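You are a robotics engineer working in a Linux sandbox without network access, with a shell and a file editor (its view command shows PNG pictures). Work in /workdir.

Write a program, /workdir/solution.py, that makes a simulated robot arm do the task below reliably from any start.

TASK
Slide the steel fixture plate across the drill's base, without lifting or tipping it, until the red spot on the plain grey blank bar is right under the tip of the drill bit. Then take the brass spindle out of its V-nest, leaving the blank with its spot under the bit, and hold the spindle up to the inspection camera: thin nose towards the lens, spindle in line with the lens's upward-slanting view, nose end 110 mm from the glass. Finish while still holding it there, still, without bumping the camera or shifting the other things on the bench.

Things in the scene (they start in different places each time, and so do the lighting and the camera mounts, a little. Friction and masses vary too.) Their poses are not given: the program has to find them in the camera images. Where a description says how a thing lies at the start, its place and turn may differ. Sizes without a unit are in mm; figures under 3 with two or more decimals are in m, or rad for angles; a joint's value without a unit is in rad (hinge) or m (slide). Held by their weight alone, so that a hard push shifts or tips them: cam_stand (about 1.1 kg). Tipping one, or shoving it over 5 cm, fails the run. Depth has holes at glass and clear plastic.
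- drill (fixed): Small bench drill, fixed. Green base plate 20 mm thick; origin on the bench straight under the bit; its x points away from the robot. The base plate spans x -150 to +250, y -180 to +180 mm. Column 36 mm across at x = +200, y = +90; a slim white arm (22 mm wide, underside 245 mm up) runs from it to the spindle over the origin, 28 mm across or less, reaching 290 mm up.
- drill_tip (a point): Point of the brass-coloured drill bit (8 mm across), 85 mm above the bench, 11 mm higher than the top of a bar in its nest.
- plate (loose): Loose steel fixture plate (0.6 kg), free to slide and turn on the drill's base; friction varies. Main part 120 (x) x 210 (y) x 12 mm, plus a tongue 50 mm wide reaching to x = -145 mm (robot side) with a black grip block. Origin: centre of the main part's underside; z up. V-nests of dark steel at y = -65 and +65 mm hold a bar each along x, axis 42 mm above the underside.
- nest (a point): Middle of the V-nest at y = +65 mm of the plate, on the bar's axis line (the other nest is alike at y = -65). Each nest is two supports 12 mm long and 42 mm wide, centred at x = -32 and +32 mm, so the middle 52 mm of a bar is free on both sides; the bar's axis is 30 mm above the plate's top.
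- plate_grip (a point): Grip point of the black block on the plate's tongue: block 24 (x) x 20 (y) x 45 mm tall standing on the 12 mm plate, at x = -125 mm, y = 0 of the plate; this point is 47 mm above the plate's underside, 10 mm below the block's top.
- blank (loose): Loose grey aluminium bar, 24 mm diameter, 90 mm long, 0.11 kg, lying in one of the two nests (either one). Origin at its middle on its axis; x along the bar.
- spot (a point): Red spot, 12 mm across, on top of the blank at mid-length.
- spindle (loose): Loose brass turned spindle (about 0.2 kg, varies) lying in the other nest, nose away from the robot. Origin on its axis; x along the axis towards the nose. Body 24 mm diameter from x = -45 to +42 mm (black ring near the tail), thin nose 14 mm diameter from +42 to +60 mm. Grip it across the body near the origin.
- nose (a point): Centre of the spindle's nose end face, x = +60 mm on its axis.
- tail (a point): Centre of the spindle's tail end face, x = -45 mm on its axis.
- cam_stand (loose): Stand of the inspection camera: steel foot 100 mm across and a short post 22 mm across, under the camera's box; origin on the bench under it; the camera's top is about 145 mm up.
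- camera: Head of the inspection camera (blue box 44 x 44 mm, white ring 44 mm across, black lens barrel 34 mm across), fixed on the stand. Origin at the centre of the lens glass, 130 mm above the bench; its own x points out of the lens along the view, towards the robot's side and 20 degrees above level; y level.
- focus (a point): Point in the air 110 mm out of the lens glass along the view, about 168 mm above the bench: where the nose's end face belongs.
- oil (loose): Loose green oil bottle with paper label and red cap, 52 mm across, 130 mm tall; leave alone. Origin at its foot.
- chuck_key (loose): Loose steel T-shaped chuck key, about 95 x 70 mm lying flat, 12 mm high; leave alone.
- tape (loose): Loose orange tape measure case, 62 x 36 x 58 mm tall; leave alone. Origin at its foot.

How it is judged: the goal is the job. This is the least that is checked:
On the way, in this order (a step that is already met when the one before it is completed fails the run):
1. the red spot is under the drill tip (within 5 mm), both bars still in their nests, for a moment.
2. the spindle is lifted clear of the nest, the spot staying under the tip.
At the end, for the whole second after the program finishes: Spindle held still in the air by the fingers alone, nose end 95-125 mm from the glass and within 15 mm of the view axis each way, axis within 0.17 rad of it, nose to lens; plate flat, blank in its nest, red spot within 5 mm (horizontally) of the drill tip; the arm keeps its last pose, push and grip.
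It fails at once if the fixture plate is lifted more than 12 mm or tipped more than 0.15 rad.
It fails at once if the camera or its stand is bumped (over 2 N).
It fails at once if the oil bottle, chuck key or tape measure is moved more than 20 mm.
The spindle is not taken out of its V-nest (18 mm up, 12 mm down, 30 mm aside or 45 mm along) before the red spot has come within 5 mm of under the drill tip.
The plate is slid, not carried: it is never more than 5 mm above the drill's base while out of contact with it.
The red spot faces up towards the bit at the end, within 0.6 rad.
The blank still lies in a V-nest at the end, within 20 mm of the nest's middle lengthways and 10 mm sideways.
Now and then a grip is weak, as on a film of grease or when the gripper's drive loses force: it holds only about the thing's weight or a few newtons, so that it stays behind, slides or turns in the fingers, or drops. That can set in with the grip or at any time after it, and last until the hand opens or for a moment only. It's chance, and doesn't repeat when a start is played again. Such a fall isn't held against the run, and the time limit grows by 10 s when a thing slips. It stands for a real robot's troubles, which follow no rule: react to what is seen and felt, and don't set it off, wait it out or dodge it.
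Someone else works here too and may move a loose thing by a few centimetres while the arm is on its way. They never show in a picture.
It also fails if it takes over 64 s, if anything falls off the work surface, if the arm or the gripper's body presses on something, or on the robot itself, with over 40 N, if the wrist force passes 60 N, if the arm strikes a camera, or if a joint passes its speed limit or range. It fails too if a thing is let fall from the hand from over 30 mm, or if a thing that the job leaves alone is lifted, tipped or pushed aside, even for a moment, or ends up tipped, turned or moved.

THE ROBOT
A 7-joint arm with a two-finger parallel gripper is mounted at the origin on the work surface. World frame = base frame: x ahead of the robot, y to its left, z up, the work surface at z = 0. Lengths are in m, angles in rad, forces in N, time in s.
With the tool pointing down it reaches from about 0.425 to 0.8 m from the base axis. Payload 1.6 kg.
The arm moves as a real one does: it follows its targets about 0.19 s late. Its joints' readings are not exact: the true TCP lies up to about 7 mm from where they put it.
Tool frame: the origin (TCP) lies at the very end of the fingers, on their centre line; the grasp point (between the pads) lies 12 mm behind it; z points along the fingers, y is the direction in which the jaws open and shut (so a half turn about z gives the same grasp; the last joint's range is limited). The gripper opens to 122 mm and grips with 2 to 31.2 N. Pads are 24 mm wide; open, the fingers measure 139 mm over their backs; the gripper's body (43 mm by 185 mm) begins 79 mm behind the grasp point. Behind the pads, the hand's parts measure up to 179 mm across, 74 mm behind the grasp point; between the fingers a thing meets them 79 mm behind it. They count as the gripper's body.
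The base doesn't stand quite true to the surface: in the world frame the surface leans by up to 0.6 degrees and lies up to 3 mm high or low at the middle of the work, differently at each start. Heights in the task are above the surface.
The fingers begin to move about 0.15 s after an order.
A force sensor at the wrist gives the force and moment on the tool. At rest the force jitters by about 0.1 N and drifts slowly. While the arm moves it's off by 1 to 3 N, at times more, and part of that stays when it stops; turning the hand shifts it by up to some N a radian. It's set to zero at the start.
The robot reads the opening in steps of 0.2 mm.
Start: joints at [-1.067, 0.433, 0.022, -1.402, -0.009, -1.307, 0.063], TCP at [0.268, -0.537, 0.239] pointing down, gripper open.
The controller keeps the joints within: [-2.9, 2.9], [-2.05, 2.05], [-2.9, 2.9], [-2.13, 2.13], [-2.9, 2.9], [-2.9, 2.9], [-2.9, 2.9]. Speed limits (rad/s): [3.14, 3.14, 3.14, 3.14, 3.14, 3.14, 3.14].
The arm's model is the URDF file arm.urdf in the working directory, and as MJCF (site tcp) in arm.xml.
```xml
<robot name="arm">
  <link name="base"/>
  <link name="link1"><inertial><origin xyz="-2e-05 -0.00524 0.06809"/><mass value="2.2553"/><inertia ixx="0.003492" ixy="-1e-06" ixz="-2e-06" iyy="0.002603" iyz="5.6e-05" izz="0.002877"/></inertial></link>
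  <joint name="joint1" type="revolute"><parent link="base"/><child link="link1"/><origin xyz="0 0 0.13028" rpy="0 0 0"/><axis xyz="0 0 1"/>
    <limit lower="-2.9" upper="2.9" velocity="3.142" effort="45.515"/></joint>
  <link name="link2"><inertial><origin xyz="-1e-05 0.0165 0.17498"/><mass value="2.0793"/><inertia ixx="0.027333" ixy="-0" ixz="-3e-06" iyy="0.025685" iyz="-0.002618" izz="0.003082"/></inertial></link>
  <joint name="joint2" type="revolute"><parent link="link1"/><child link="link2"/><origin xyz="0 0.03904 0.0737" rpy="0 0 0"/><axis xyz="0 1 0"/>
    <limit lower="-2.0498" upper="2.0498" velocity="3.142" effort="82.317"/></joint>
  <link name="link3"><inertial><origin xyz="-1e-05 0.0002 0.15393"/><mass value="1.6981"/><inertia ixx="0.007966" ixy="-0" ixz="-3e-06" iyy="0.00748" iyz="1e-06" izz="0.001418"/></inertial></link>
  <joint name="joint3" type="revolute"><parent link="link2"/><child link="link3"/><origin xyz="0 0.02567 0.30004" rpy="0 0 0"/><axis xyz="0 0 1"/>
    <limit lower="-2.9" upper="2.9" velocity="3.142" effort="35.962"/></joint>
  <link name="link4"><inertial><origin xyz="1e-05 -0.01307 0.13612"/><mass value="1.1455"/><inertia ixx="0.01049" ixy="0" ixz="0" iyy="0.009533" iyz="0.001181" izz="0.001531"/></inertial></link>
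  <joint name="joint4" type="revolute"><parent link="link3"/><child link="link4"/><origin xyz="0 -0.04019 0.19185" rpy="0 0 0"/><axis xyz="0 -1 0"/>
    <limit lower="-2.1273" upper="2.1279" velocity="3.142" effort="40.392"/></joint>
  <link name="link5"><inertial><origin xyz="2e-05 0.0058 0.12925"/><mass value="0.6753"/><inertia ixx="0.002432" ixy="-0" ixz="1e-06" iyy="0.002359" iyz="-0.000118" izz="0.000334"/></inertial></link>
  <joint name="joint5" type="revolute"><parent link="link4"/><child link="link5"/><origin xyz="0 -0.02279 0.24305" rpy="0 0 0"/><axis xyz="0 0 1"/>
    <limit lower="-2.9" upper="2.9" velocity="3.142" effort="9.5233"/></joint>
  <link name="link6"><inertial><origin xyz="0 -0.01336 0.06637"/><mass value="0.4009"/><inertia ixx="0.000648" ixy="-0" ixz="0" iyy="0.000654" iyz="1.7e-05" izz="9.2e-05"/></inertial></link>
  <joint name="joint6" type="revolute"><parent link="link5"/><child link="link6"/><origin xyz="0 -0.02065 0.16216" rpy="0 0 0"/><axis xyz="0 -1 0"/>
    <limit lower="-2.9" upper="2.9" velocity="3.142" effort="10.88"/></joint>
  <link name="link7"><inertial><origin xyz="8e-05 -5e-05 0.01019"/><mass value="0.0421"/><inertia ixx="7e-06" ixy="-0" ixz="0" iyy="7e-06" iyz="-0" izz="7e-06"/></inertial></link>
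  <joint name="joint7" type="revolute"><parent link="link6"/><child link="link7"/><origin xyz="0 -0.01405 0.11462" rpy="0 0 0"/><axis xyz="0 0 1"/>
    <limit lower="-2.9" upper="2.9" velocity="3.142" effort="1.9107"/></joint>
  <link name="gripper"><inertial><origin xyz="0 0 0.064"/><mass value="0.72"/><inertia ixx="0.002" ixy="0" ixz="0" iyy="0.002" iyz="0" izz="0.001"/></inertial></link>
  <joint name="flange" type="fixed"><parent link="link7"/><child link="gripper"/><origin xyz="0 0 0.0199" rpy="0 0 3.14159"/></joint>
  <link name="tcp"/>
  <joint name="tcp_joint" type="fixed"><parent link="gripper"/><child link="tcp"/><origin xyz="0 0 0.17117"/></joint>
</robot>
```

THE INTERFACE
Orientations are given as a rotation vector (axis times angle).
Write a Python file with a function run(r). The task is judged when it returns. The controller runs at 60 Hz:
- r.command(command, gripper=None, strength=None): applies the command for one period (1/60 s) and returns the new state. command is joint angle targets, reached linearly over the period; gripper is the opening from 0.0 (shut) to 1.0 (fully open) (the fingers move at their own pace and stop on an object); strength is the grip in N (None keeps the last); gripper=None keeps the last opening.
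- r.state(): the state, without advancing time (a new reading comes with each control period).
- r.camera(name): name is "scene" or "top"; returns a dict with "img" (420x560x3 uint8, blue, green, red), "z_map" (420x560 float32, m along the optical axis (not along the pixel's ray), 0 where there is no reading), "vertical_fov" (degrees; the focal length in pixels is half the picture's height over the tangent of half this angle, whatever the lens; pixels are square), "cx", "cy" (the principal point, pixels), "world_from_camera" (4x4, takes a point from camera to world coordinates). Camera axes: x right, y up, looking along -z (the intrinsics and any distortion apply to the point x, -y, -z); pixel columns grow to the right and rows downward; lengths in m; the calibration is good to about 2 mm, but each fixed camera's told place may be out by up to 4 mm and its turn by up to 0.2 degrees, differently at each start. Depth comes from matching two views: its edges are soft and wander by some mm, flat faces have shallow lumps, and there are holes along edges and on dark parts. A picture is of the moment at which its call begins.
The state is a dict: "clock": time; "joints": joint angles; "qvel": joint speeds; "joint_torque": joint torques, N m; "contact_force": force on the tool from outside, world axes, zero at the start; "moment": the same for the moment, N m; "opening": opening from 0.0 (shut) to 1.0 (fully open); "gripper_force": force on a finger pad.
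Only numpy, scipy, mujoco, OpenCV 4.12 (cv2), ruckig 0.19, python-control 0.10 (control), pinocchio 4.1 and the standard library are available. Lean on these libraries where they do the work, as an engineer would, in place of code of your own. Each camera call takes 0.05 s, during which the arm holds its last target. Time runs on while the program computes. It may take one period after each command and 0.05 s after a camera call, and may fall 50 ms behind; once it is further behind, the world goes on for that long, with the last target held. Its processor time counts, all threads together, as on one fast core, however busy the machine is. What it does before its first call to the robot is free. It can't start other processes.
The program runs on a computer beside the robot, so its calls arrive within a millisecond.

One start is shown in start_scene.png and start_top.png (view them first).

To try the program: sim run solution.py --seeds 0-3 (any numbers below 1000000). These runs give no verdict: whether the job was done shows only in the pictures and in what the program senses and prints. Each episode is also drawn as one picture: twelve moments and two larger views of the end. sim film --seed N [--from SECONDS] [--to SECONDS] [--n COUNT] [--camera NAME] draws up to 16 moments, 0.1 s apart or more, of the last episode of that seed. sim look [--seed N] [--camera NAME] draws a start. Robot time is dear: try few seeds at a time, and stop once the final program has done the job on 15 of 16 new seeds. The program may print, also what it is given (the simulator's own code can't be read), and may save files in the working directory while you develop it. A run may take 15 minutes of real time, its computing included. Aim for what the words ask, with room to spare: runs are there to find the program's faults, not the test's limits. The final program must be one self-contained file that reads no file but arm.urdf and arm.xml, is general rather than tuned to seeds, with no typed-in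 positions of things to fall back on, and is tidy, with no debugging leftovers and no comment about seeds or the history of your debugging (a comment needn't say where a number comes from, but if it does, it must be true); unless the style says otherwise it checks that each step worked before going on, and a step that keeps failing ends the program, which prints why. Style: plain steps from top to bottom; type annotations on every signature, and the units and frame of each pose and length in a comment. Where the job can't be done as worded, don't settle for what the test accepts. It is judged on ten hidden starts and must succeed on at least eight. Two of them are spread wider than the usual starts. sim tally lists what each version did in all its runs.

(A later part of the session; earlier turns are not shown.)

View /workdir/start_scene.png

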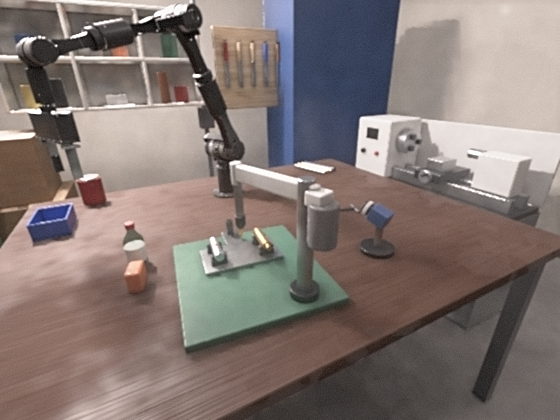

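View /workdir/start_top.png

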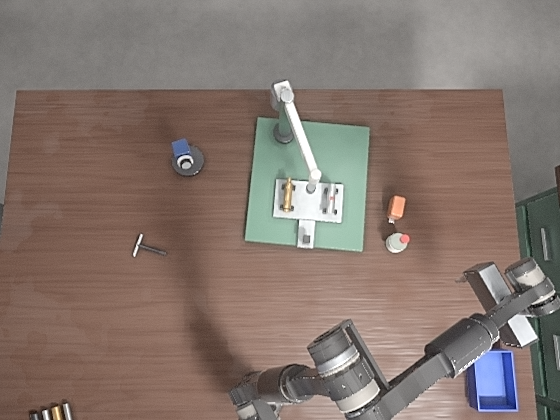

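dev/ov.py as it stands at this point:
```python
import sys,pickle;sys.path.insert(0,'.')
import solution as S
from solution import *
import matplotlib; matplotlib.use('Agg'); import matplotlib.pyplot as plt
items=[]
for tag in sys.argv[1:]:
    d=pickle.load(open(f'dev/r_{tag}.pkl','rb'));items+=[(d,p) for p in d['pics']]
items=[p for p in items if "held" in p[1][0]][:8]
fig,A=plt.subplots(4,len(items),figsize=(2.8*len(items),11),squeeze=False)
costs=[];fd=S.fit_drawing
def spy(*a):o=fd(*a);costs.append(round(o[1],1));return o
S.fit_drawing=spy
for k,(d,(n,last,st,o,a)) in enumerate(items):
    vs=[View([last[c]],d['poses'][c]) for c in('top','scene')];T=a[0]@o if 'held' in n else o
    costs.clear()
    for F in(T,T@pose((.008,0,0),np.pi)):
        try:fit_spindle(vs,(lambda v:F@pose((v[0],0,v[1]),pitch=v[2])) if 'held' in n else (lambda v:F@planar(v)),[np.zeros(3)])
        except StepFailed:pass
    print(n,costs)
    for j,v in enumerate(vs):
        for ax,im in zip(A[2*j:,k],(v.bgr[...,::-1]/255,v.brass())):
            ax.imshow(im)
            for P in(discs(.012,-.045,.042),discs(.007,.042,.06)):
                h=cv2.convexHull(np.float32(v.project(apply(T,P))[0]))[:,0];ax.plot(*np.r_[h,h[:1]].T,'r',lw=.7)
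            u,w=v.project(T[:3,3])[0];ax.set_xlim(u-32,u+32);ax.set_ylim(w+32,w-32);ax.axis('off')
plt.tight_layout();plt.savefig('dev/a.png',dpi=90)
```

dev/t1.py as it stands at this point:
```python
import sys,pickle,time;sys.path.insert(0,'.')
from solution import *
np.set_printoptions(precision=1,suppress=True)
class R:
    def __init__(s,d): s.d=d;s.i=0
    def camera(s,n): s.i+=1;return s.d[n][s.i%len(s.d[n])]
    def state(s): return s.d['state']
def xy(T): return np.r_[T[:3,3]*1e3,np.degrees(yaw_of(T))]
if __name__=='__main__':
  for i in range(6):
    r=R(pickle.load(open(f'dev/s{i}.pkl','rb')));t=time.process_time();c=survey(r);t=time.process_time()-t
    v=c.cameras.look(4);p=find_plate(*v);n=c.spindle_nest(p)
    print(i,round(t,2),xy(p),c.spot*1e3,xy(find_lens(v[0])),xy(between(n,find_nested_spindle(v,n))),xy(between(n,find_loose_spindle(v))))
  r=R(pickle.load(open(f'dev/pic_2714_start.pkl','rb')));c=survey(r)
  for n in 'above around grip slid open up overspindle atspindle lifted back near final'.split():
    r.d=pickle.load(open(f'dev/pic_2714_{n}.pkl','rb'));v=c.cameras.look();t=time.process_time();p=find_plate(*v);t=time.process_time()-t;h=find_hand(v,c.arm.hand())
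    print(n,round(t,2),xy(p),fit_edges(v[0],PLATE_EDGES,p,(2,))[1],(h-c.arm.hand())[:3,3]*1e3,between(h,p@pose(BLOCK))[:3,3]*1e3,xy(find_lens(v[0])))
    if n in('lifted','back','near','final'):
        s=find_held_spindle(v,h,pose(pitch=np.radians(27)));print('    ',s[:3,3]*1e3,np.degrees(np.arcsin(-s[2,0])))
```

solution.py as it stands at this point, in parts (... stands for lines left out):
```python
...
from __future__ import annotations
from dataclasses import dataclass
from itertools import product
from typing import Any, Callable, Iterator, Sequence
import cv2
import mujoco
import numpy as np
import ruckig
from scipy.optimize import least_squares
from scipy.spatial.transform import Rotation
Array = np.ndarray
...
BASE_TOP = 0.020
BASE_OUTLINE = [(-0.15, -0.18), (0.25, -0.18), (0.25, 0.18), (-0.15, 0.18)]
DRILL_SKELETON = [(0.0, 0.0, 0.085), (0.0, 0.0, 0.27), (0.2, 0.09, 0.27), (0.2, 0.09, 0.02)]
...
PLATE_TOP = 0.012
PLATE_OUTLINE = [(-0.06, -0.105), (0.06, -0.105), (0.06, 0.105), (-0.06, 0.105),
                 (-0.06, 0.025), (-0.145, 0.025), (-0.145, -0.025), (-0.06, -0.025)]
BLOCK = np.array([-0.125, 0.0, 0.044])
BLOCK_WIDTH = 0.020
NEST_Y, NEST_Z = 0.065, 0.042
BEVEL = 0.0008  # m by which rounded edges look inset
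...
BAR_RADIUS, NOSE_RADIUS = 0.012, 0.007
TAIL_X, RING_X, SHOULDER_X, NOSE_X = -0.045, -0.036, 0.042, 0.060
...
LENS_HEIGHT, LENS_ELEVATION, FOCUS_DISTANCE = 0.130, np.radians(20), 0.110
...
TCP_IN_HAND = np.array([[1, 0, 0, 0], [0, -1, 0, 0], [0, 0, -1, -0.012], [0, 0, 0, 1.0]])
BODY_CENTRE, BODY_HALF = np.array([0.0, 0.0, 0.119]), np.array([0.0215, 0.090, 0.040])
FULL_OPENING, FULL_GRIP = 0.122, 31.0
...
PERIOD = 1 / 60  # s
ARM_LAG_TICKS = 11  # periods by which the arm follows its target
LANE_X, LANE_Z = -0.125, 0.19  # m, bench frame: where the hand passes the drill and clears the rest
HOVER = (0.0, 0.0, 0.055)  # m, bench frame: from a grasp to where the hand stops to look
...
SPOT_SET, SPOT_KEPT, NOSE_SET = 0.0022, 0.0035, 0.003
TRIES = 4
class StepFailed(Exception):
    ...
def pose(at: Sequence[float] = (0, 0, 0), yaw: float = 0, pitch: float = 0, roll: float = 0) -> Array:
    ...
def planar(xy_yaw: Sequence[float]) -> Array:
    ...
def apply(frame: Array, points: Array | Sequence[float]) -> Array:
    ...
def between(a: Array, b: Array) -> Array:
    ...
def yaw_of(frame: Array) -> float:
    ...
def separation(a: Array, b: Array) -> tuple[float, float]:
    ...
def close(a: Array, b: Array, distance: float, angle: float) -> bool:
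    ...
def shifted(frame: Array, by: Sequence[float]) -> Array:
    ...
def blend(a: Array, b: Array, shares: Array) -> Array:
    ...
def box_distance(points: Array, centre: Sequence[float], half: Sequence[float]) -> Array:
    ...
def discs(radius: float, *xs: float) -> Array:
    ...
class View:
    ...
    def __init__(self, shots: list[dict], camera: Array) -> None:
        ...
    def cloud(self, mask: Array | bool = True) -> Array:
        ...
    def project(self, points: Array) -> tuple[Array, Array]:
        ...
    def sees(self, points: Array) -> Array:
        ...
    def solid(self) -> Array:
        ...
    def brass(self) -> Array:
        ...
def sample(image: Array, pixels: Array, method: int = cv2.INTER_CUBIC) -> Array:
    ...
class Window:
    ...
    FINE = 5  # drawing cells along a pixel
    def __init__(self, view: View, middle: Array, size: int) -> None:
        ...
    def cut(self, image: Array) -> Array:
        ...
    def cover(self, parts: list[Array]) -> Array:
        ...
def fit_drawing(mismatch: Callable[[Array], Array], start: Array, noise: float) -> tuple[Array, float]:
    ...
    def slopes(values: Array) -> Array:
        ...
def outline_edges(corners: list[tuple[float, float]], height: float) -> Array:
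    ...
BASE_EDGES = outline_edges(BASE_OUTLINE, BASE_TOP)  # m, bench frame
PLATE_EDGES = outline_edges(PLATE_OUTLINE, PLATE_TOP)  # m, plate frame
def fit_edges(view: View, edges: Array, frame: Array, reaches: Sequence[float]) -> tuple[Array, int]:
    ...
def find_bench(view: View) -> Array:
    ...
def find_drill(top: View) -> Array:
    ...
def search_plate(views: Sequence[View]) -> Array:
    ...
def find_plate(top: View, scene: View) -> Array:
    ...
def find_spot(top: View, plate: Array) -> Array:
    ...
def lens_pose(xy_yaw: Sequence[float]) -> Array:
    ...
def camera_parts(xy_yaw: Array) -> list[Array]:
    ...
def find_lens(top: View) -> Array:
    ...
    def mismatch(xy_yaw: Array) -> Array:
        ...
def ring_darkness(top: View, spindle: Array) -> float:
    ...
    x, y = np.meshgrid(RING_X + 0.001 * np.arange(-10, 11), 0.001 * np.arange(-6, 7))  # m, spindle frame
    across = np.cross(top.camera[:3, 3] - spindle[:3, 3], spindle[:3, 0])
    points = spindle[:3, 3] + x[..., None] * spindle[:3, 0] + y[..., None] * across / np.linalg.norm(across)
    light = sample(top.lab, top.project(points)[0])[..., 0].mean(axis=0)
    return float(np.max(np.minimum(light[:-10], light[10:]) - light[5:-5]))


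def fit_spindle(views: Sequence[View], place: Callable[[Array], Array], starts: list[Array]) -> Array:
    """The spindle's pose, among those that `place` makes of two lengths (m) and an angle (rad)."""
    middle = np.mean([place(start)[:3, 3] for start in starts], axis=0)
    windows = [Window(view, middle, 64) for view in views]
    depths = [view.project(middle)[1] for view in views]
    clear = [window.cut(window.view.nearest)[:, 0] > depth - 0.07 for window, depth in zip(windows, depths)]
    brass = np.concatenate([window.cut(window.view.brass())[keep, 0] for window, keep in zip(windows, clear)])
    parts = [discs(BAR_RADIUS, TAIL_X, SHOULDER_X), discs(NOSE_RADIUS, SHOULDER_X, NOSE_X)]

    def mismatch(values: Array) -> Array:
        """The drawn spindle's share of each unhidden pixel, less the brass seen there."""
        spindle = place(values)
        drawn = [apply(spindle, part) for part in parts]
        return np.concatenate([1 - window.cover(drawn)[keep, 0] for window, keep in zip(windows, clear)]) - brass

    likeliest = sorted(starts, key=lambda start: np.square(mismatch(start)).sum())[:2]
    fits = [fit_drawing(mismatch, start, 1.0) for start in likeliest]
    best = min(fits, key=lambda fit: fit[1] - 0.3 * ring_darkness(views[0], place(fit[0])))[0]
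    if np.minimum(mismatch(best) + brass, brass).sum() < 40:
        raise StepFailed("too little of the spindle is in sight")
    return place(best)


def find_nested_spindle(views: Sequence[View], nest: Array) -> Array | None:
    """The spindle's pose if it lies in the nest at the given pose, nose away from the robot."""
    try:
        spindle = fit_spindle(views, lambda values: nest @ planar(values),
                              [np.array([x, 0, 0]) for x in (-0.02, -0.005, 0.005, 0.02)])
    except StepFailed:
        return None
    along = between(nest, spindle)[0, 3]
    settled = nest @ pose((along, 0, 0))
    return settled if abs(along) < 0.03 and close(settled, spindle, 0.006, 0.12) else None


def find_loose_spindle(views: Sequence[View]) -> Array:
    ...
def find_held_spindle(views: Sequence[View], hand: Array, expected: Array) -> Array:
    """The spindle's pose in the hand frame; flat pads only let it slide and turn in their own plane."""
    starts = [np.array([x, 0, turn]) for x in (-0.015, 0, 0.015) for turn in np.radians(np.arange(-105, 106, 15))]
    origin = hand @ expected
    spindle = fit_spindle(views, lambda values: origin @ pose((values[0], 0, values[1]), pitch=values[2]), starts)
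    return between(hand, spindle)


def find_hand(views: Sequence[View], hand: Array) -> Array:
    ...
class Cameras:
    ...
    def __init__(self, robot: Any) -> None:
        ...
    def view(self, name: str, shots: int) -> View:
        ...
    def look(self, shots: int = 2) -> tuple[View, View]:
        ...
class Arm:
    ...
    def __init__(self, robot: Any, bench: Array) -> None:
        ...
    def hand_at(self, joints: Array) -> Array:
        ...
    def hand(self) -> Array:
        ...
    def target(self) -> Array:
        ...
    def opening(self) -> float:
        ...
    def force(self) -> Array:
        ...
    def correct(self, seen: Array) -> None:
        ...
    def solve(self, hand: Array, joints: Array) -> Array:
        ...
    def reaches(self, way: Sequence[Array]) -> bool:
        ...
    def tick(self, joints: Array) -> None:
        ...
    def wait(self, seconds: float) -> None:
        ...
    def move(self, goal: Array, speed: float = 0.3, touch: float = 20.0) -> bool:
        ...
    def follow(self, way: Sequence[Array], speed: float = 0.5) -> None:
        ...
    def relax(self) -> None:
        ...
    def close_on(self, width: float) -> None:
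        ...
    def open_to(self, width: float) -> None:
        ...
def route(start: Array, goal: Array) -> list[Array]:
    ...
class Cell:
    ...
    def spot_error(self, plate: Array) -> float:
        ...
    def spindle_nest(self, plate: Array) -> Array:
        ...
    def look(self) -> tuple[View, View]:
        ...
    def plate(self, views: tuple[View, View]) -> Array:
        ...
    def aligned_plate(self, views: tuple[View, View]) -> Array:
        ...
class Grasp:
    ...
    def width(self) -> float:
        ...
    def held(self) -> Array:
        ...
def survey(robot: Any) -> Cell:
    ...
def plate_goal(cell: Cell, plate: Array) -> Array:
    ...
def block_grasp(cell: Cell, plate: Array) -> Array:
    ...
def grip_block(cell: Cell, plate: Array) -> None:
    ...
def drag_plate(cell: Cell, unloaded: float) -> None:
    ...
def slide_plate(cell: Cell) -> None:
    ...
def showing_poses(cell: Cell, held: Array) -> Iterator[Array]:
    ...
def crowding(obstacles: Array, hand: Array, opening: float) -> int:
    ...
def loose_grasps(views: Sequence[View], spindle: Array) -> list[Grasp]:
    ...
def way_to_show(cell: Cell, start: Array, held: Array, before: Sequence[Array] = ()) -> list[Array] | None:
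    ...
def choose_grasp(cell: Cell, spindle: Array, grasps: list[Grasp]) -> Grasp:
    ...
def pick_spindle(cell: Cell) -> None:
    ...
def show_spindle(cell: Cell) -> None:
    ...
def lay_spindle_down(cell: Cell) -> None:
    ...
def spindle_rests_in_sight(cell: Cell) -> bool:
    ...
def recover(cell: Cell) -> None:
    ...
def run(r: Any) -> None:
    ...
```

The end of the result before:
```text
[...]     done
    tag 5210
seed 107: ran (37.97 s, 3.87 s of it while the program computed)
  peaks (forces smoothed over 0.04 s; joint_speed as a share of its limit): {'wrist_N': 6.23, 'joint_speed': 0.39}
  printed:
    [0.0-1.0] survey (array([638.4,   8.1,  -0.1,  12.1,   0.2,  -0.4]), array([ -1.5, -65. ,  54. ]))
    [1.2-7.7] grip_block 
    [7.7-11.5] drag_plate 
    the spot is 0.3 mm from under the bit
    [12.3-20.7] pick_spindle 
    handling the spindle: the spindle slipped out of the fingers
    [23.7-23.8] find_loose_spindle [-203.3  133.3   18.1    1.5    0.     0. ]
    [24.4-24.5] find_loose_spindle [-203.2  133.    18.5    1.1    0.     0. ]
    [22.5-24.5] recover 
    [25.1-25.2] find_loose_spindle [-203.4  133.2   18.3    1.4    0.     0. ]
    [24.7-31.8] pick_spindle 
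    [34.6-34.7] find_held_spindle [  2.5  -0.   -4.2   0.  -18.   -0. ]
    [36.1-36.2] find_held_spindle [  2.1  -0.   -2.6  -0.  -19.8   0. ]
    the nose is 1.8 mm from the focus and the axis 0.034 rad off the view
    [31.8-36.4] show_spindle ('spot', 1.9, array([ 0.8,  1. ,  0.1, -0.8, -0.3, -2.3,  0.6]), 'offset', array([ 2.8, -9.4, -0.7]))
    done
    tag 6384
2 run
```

```bash
cd /workdir; sim run solution.py --seeds 2000-2007
```

```text
seed 2000: ran (27.12 s, 2.55 s of it while the program computed)
  peaks (forces smoothed over 0.04 s; joint_speed as a share of its limit): {'wrist_N': 5.51, 'joint_speed': 0.34}; upsets: ['cam_stand was moved 18 mm at 23.1 s']
  printed:
    the spot is 0.4 mm from under the bit
    the nose is 1.8 mm from the focus and the axis 0.028 rad off the view
    done
seed 2001: stopped at 64.00 s: out of time (64.0 s, 6.42 s of it while the program computed)
  peaks (forces smoothed over 0.04 s; joint_speed as a share of its limit): {'wrist_N': 8.16, 'joint_speed': 0.37}
  printed:
    the spot is 0.9 mm from under the bit
    handling the spindle: the spindle does not stay at the focus
seed 2002: ran (27.33 s, 2.68 s of it while the program computed)
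  peaks (forces smoothed over 0.04 s; joint_speed as a share of its limit): {'wrist_N': 3.05, 'joint_speed': 0.35}
  printed:
    the spot is 0.2 mm from under the bit
    the nose is 1.4 mm from the focus and the axis 0.006 rad off the view
    done
seed 2003: ran (26.44 s, 2.44 s of it while the program computed)
  peaks (forces smoothed over 0.04 s; joint_speed as a share of its limit): {'wrist_N': 6.25, 'joint_speed': 0.37}
  printed:
    the spot is 0.7 mm from under the bit
    the nose is 0.8 mm from the focus and the axis 0.010 rad off the view
    done
seed 2004: stopped at 64.00 s: out of time (64.0 s, 5.98 s of it while the program computed)
  peaks (forces smoothed over 0.04 s; joint_speed as a share of its limit): {'wrist_N': 4.27, 'joint_speed': 0.34}; upsets: ['cam_stand was moved 35 mm at 23.5 s']
  printed:
    the spot is 0.3 mm from under the bit
    handling the spindle: too little of the spindle is in sight
seed 2005: ran (27.22 s, 2.52 s of it while the program computed)
  peaks (forces smoothed over 0.04 s; joint_speed as a share of its limit): {'wrist_N': 5.68, 'joint_speed': 0.32}
  printed:
    the spot is 0.2 mm from under the bit
    the nose is 1.7 mm from the focus and the axis 0.009 rad off the view
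    done
seed 2006: ran (27.9 s, 2.6 s of it while the program computed)
  peaks (forces smoothed over 0.04 s; joint_speed as a share of its limit): {'wrist_N': 3.2, 'joint_speed': 0.38}
  printed:
    the spot is 0.5 mm from under the bit
    the nose is 1.9 mm from the focus and the axis 0.015 rad off the view
    done
seed 2007: ran (26.7 s, 2.42 s of it while the program computed)
  peaks (forces smoothed over 0.04 s; joint_speed as a share of its limit): {'wrist_N': 3.5, 'joint_speed': 0.35}
  printed:
    the spot is 0.3 mm from under the bit
    the nose is 2.4 mm from the focus and the axis 0.007 rad off the view
    done
seed 2000 drawn, picture: /workdir/pics/film_58_2000.png
seed 2001 drawn, picture: /workdir/pics/film_58_2001.png
seed 2002 drawn, picture: /workdir/pics/film_58_2002.png
seed 2003 drawn, picture: /workdir/pics/film_58_2003.png
seed 2004 drawn, picture: /workdir/pics/film_58_2004.png
seed 2005 drawn, picture: /workdir/pics/film_58_2005.png
seed 2006 drawn, picture: /workdir/pics/film_58_2006.png
seed 2007 drawn, picture: /workdir/pics/film_58_2007.png
8 run
```

```bash
cd /workdir; cat solution.py dev/wrap.txt > dev/w.py; cat >> dev/w.py <<'E'
_fh=find_hand;_fl=find_lens;_fs=find_held_spindle
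def find_hand(v,h):o=_fh(v,h);print('   hand shift',between(h,o)[:3,3]*1e3);return o
def find_lens(v):o=_fl(v);print('   lens',_xy(o)[:4]);return o
def find_held_spindle(v,h,e):
    try:return _fs(v,h,e)
    except StepFailed as x:print(x);return e
def recover(c):raise StepFailed('end')
E
sim run dev/w.py --seeds 2001,2004 | tee dev/log.txt; sed -i 's/\[:8\]/[:3]+[p for p in items if "held" in p[1][0]][-3:]/' dev/ov.py; python dev/ov.py $(grep tag dev/log.txt | awk '{print $2}')
```

View /workdir/dev/a.png

```text
seed 2001: ran (47.82 s, 4.75 s of it while the program computed)
  peaks (forces smoothed over 0.04 s; joint_speed as a share of its limit): {'wrist_N': 7.05, 'joint_speed': 0.31}
  printed:
       lens [  15.6  269.1  130.  -167.9]
    [0.0-1.0] survey (array([625.5, -45.2,  -2.9,  18.1,   0.2,  -0.5]), array([ -1.1, -65. ,  54. ]))
       hand shift [-3.3 -3.7  0.2]
       hand shift [1.  0.6 0.3]
    [1.3-7.6] grip_block 
    [7.6-11.1] drag_plate 
    the spot is 0.5 mm from under the bit
       hand shift [ 0.4  0.2 -0.7]
    [12.0-20.3] pick_spindle 
       hand shift [ 5.3 -2.   0.3]
    [23.4-23.6] find_held_spindle [ 6.8  0.   9.5 -0.   4.2 -0. ]
       lens [  15.6  269.   130.  -167.7]
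       hand shift [ 0.7 -1.1 -0.5]
    [26.3-26.4] find_held_spindle [ 1.5  0.   3.8 -0.  15.6  0. ]
       lens [  15.6  268.8  130.  -167.4]
       hand shift [-1.7  1.1 -0.7]
    [29.2-29.3] find_held_spindle [ 8.3  0.  12.5  0.  -0.7 -0. ]
       lens [  15.6  268.9  130.  -167.5]
       hand shift [ 1.4 -1.7  0.9]
    [32.1-32.2] find_held_spindle [-0.9 -0.   3.4 -0.  15.5  0. ]
       lens [  15.6  269.   130.  -167.6]
       hand shift [-1.6  1.  -1.2]
    [35.1-35.2] find_held_spindle [7.5 0.  8.8 0.  5.3 0. ]
       lens [  15.6  268.9  130.  -167.6]
       hand shift [ 1.4 -1.4  1.2]
    [38.0-38.1] find_held_spindle [ 2.8 -0.   2.6 -0.  15.8 -0. ]
       lens [  15.6  269.   130.  -167.7]
       hand shift [-1.7  0.5 -1.4]
    [40.9-41.0] find_held_spindle [ 7.1 -0.  10.6 -0.   3.8  0. ]
       lens [  15.6  268.7  130.  -167.3]
       hand shift [ 0.9 -1.2  1.2]
    [43.8-43.9] find_held_spindle [ 1.4 -0.   3.5 -0.  15.6 -0. ]
       lens [  15.6  269.   130.  -167.7]
    handling the spindle: the spindle does not stay at the focus
    stopped: end
    tag 6254
seed 2004: ran (34.58 s, 3.57 s of it while the program computed)
  peaks (forces smoothed over 0.04 s; joint_speed as a share of its limit): {'wrist_N': 3.89, 'joint_speed': 0.33}; upsets: ['cam_stand was moved 35 mm at 23.6 s']
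  printed:
       lens [  90.4  318.8  130.  -154.7]
    [0.0-1.1] survey (array([ 563. , -118. ,    3.2,    7.1,    0.1,    0.2]), array([ 1.5, 65. , 54. ]))
       hand shift [-2.6 -4.6  2.8]
       hand shift [ 0.5 -0.6  0.1]
    [1.3-7.5] grip_block 
    [7.5-10.1] drag_plate 
    the spot is 0.3 mm from under the bit
       hand shift [-1.5  0.7  0.5]
    [10.9-19.2] pick_spindle 
       hand shift [ 5.5 -3.3 -0.4]
    [24.4-24.5] find_held_spindle [ 16.5   0.   17.8  -0.  -13.2  -0. ]
       lens [  95.8  353.3  130.  -155.2]
       hand shift [ 1.  -0.3 -0.7]
    [27.2-27.3] find_held_spindle [ 7.5  0.   0.3 -0.  14.1  0. ]
       lens [  96.1  352.6  130.  -152.4]
       hand shift [ 1.2 -0.6  0.6]
    [30.0-30.1] find_held_spindle [ 1.9  0.   2.6 -0.  16.1 -0. ]
       lens [  95.9  353.2  130.  -154.3]
       hand shift [ 0.1  0.2 -0.2]
    [31.3-31.4] find_held_spindle [ 8.6 -0.   0.3  0.  16.9  0. ]
       lens [  95.9  353.2  130.  -154. ]
       hand shift [-0.8  0.2  0.5]
    [33.2-33.3] find_held_spindle [ 13.6  -0.   19.3  -0.  -17.9  -0. ]
    handling the spindle: the spindle has slid or turned too far in the fingers
    stopped: end
    tag 5630
seed 2001 drawn, picture: /workdir/pics/film_60_2001.png
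seed 2004 drawn, picture: /workdir/pics/film_60_2004.png
2 run
find_held_spindle [4.0, 5.7]
find_held_spindle [44.8, 45.3]
find_held_spindle [7.8, 7.7]
find_held_spindle [52.4, 53.5]
find_held_spindle [56.9, 58.0]
find_held_spindle [26.6, 22.9]
```

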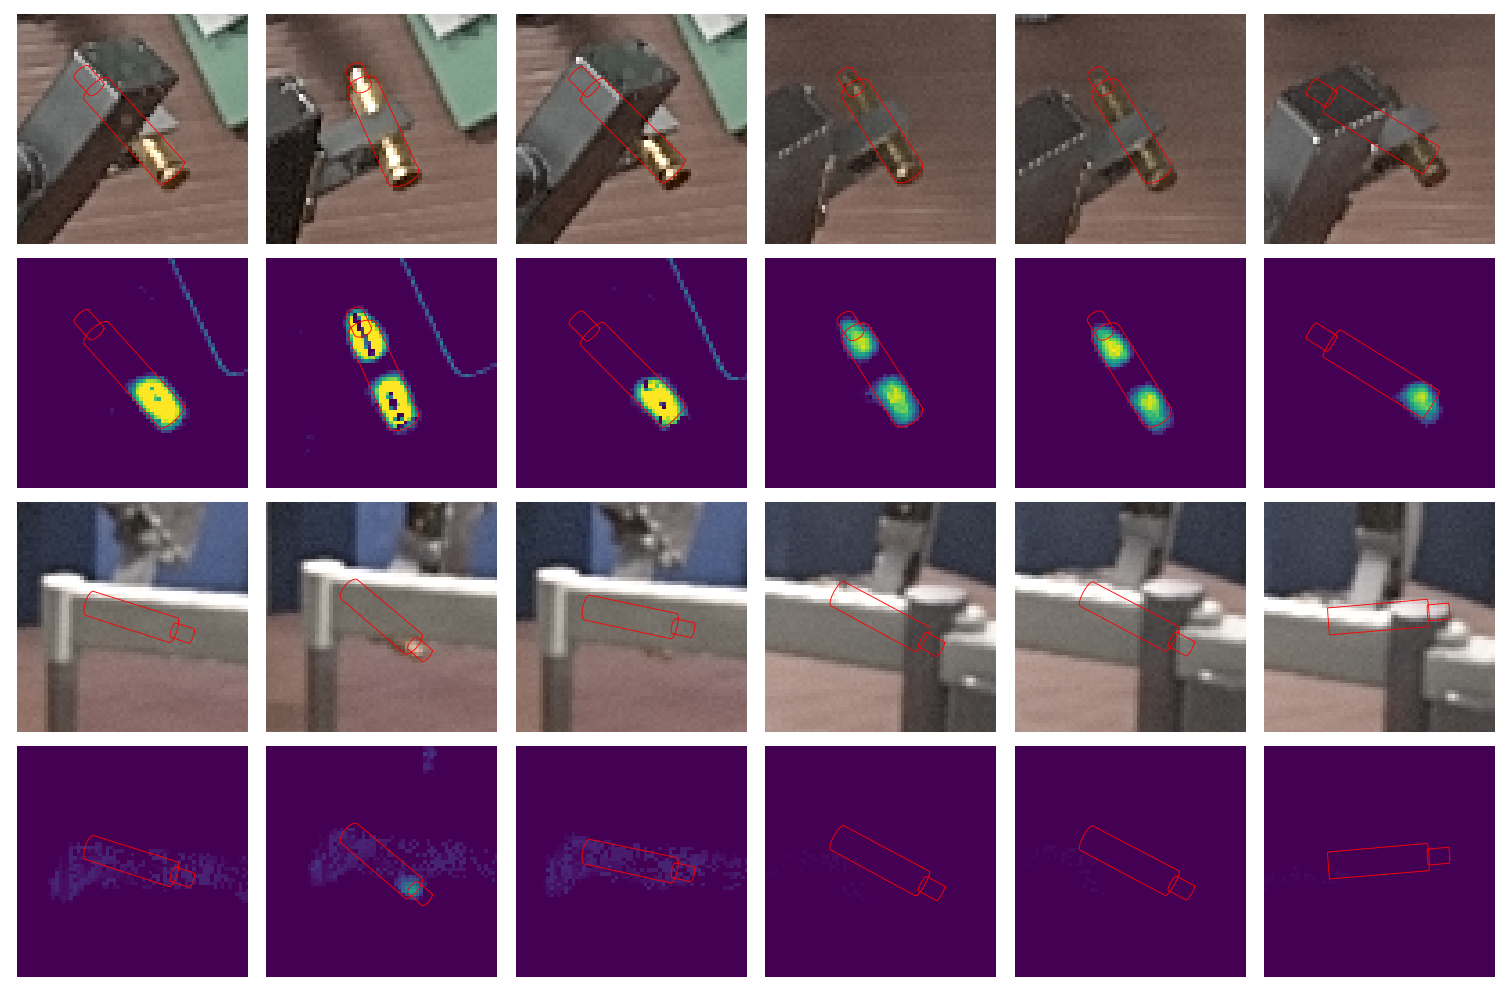

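```bash
cd /workdir; cat > dev/reach2.py <<'E'
import sys;sys.path.insert(0,'.')
from solution import *
class R:
    def state(s):return dict(joints=np.array([.3,0.433,0.022,-1.402,-0.009,-1.307,0.3]))
g=np.random.default_rng(0);a=Arm(R(),np.eye(4));AS=(48,55,60,70,80,90)
for lo,hi in((.48,.54),(.54,.60),(.60,.72)):
  L=[lens_pose((g.uniform(lo,hi),g.uniform(.16,.42),0))[:2,3] for _ in range(40)]
  L=[lens_pose((*p,np.pi+np.arctan2(p[1],p[0])+g.uniform(-.25,.25))) for p in L]
  print('lens x',lo,hi,AS)
  for lean in(-15,-8,0):
    held=pose((0,0,0),pitch=-np.radians(lean));row=[]
    for aside in AS:
        n=0
        for l in L:
            sp=l@pose((.17,0,0),np.pi);_,y,z=between(sp,pose((.267,-.025,1.42)))[:3,3]
            n+=a.reaches([sp@pose(roll=np.arctan2(-y,z)-np.radians(aside))@np.linalg.inv(held)])
        row.append(n)
    print('  ',lean,row)
E
python dev/reach2.py
python - <<'E'
s=open('solution.py').read()
def rep(a,b):
    global s
    assert s.count(a)==1,a;s=s.replace(a,b)
def between_(a,b,new):
    global s
    i=s.index(a);j=s.index(b,i) if b else len(s);s=s[:i]+new+s[j:]
between_("def fit_spindle","def find_nested_spindle",'''def hand_parts(view: View, hand: Array) -> list[Array]:
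    """The parts of the hand that may hide a held spindle from a view, with a margin (corner points, m)."""
    near = np.sign(between(hand, view.camera)[1, 3])
    finger = list(product((-0.016, 0.016), (near * BAR_RADIUS, near * 0.024), (-0.016, 0.08)))  # m, hand frame
    body = BODY_CENTRE + (BODY_HALF + 0.005) * list(product((-1, 1), repeat=3))  # m, hand frame
    return [apply(hand, finger), apply(hand, body)]


def fit_spindle(views: Sequence[View], place: Callable[[Array], Array], starts: list[Array],
                hand: Array | None = None) -> Array:
    """The spindle's pose, among those that `place` makes of two lengths (m) and an angle (rad).

    If a hand (pose) holds it, those three are its slip, taken as small wherever the pictures say little.
    """
    middle = np.mean([place(start)[:3, 3] for start in starts], axis=0)
    windows, clear, seen = [Window(view, middle, 64) for view in views], [], []
    for window, view in zip(windows, views):
        keep = window.cut(view.nearest)[:, 0] > view.project(middle)[1] - 0.07
        if hand is not None:
            keep &= window.cover(hand_parts(view, hand))[:, 0] > 0.9
        clear.append(keep)
        seen.append(window.cut(view.brass())[keep, 0])
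    brass = np.concatenate(seen)
    if np.sum(brass > 0.3) < 25:
        raise StepFailed("the spindle is not in sight")
    brass = np.minimum(brass / np.percentile(brass[brass > 0.3], 60), 1)  # evens out dim light
    parts = [discs(BAR_RADIUS, TAIL_X, SHOULDER_X), discs(NOSE_RADIUS, SHOULDER_X, NOSE_X)]
    restraint = np.zeros(3) if hand is None else 1 / np.array([0.005, 0.005, 0.08])  # per m, m and rad

    def drawing(values: Array) -> Array:
        """The spindle's share of each unhidden pixel."""
        spindle = place(values)
        drawn = [apply(spindle, part) for part in parts]
        return np.concatenate([1 - window.cover(drawn)[keep, 0] for window, keep in zip(windows, clear)])

    def mismatch(values: Array) -> Array:
        """The drawing less the brass seen, and the price of any slip."""
        return np.r_[drawing(values) - brass, np.arcsinh(restraint * values)]

    likeliest = sorted(starts, key=lambda start: np.square(mismatch(start)).sum())[:2]
    fits = [fit_drawing(mismatch, start, 1.0) for start in likeliest]
    best = min(fits, key=lambda fit: fit[1] - 0.3 * ring_darkness(views[0], place(fit[0])))[0]
    if np.minimum(drawing(best), brass).sum() < 35:
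        raise StepFailed("too little of the spindle is in sight")
    return place(best)


''')
rep("    spindle = fit_spindle(views, lambda values: origin @ pose((values[0], 0, values[1]), pitch=values[2]), starts)\n","    spindle = fit_spindle(views, lambda slip: origin @ pose((slip[0], 0, slip[1]), pitch=slip[2]), starts, hand)\n")
open('solution.py','w').write(s)
E
cat > dev/ho.py <<'E'
import sys,pickle,glob;sys.path.insert(0,'.')
from solution import *
np.set_printoptions(precision=1,suppress=True)
f3=lambda T:np.array([T[0,3]*1e3,T[2,3]*1e3,np.degrees(-np.arcsin(T[2,0]))])
for f in sorted(glob.glob('dev/r_[1-9]*.pkl')):
    d=pickle.load(open(f,'rb'));out=[]
    for n,last,st,o,a in d['pics']:
        if 'held' in n:
            vs=[View([last[c]],d['poses'][c]) for c in('top','scene')]
            try:out.append(f'{f3(o)}>{f3(find_held_spindle(vs,*a))}')
            except StepFailed as e:out.append(str(e))
    print(f[6:10],*out[:5])
E
python dev/ho.py; python dev/t1.py 2>&1 | head -6
```

```text
lens x 0.48 0.54 (48, 55, 60, 70, 80, 90)
   -15 [23, 23, 21, 15, 14, 13]
   -8 [33, 29, 26, 23, 20, 15]
   0 [38, 38, 34, 32, 25, 23]
lens x 0.54 0.6 (48, 55, 60, 70, 80, 90)
   -15 [40, 38, 37, 32, 28, 24]
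   -8 [40, 40, 40, 38, 34, 31]
   0 [40, 40, 40, 40, 40, 38]
lens x 0.6 0.72 (48, 55, 60, 70, 80, 90)
   -15 [40, 40, 40, 40, 40, 39]
   -8 [40, 40, 40, 40, 40, 40]
   0 [40, 40, 40, 40, 40, 40]
5210 [ -4.9  -7.4 -28.3]>[ -3.4  -6.  -28.8] [ -3.2  -5.1 -28.3]>[ -2.9  -4.1 -28.9]
5389 [-0.2  2.1 13.8]>[ 0.3  1.7 14.7] [-1.5  2.3 14.9]>[-1.   1.6 15. ]
5415 [-5.8  5.1 16.7]>[-3.   3.7 15.8] [-5.   4.2 16.4]>[-3.9  4.  15.9]
5458 [-1.6  2.7 16.9]>[-1.6  2.9 16.4] [-1.8  3.  16.9]>[-1.4  2.9 15.5]
5552 [-1.4  2.3 15.6]>[-1.4  2.  15.7] [-0.4  1.9 16.2]>[-1.4  2.4 16.1]
5630 [ 16.5  17.8 -13.2]>[11.8  0.2 14.9] [ 7.5  0.3 14.1]>[ 3.6  0.3 15.5] [ 1.9  2.6 16.1]>[ 3.3  3.3 15.4] [ 8.6  0.3 16.9]>[ 3.4  3.2 14.7] [ 13.6  19.3 -17.9]>[13.6 -0.9 14.9]
5767 [-4.   2.8 16.4]>[-4.7  2.1 17.5] [-4.3  2.3 16.3]>[-4.8  1.7 16.6]
5775 [-1.1  3.  15.3]>[ 0.6  2.8 14.3] [  8.  -25.2  68.4]>[  8.7 -23.1  70.9]
5796 [ 25.4   4.1 -12.7]>[ 25.1   4.9 -15.5] [ 24.    4.6 -12.5]>[ 23.3   5.5 -15.4] [ 25.8   4.5 -12.2]>[ 25.1   5.5 -15.2]
5807 [-2.6  1.2 15.6]>[-2.2  1.3 15.3] [-4.   1.8 15.4]>[-3.   1.8 15.1] [-3.7  1.9 15.3]>[-3.4  2.3 15.3]
5812 [-7.2 -0.  13.9]>[-6.6 -0.4 13.7] [-6.8 -0.6 13.5]>[-6.4 -0.4 13.2]
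5942 [ 0.5 -2.6 19.2]>[ 2.4 -1.8 17.9] [-3.3 -1.3  1.6]>[-2.3 -0.6  1.5] [-2.3 -2.   2.3]>[-1.  -1.   1.1]
6130 [-1.1  3.1 16.6]>[-0.8  3.  16.3] [-1.6  1.9 16.1]>[-1.7  2.2 16. ]
6169 [-1.   1.8 15. ]>[-0.3  1.6 14.5] [ 0.3  1.3 15.3]>[ 0.2  1.3 15.2]
6176 [-2.1  2.4 17.2]>[-1.2  2.5 16.1] [20.6 -3.1  1.6]>[16.9 -3.2  1.1] [20.  -2.   2.1]>[18.  -1.8  1.8]
6202 [ 17.8 -12.2  14.3]>[ 16.7 -12.   15.7] [ 19.4 -12.7  13.5]>[ 17.4 -12.1  16. ]
6221 [ 0.3  3.1 16.7]>[-0.1  3.2 16.1] [ 3.5  2.6 16.8]>[ 1.4  3.3 15.8] [ 2.9  3.1 17. ]>[ 1.1  3.8 16.2]
6254 [6.8 9.5 4.2]>[ 5.7  2.9 14.5] [ 1.5  3.8 15.6]>[ 0.8  4.1 15.5] [ 8.3 12.5 -0.7]>[ 8.1  4.7 11.7] [-0.9  3.4 15.5]>[-0.6  3.7 15.2] [7.5 8.8 5.3]>[ 6.7  5.2 11.1]
6384 [  2.5  -4.2 -18. ]>[  2.1  -3.2 -18.9] [  2.1  -2.6 -19.8]>[  1.5  -1.6 -20.1]
6501 [-5.1  4.6 17.1]>[-4.2  4.6 16.1] [-2.4 -0.5  2. ]>[-2.3 -0.4  1. ] [-3.  -1.   1.5]>[-2.5 -1.   1. ]
0 1.37 [11.9 22.9 20.   3.9] [  0.3 -65.   54. ] [  63.9  367.7  130.  -173.7] [-2.8  0.   0.   0. ] [-2.7  0.9 -0.8 -0.8]
1 1.49 [-10.5  -4.5  20.   -1.5] [  0.2 -65.   54. ] [  61.7  361.4  130.  -167.1] [-0.4  0.   0.  -0. ] [ 0.7 -0.3 -0.5 -1.5]
2 1.3 [ 2.1 12.4 20.  -7.7] [ -1.6 -65.   54. ] [  14.7  344.   130.  -159.9] [-2.5  0.   0.   0. ] [-2.1  0.3 -0.2 -1.4]
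3 1.36 [-20.4  -3.6  20.   -6. ] [-0. 65. 54.] [   5.5  502.7  130.  -155.7] [ 2.5  0.   0.  -0. ] [ 2.4  0.1 -0.1 -0.8]
4 1.29 [ 2.7 -6.7 20.  -5.6] [  2.9 -65.   54. ] [ -48.8  415.5  130.  -160.7] [-3.2  0.   0.   0. ] [-1.3 -0.7  0.5 -0.3]
5 1.26 [-21.8  -6.7  20.   -7.8] [ -3.1 -65.   54. ] [  33.5  317.8  130.  -154.4] [-1.5  0.   0.  -0. ] [-1.5  0.3 -1.2 -1.2]
```

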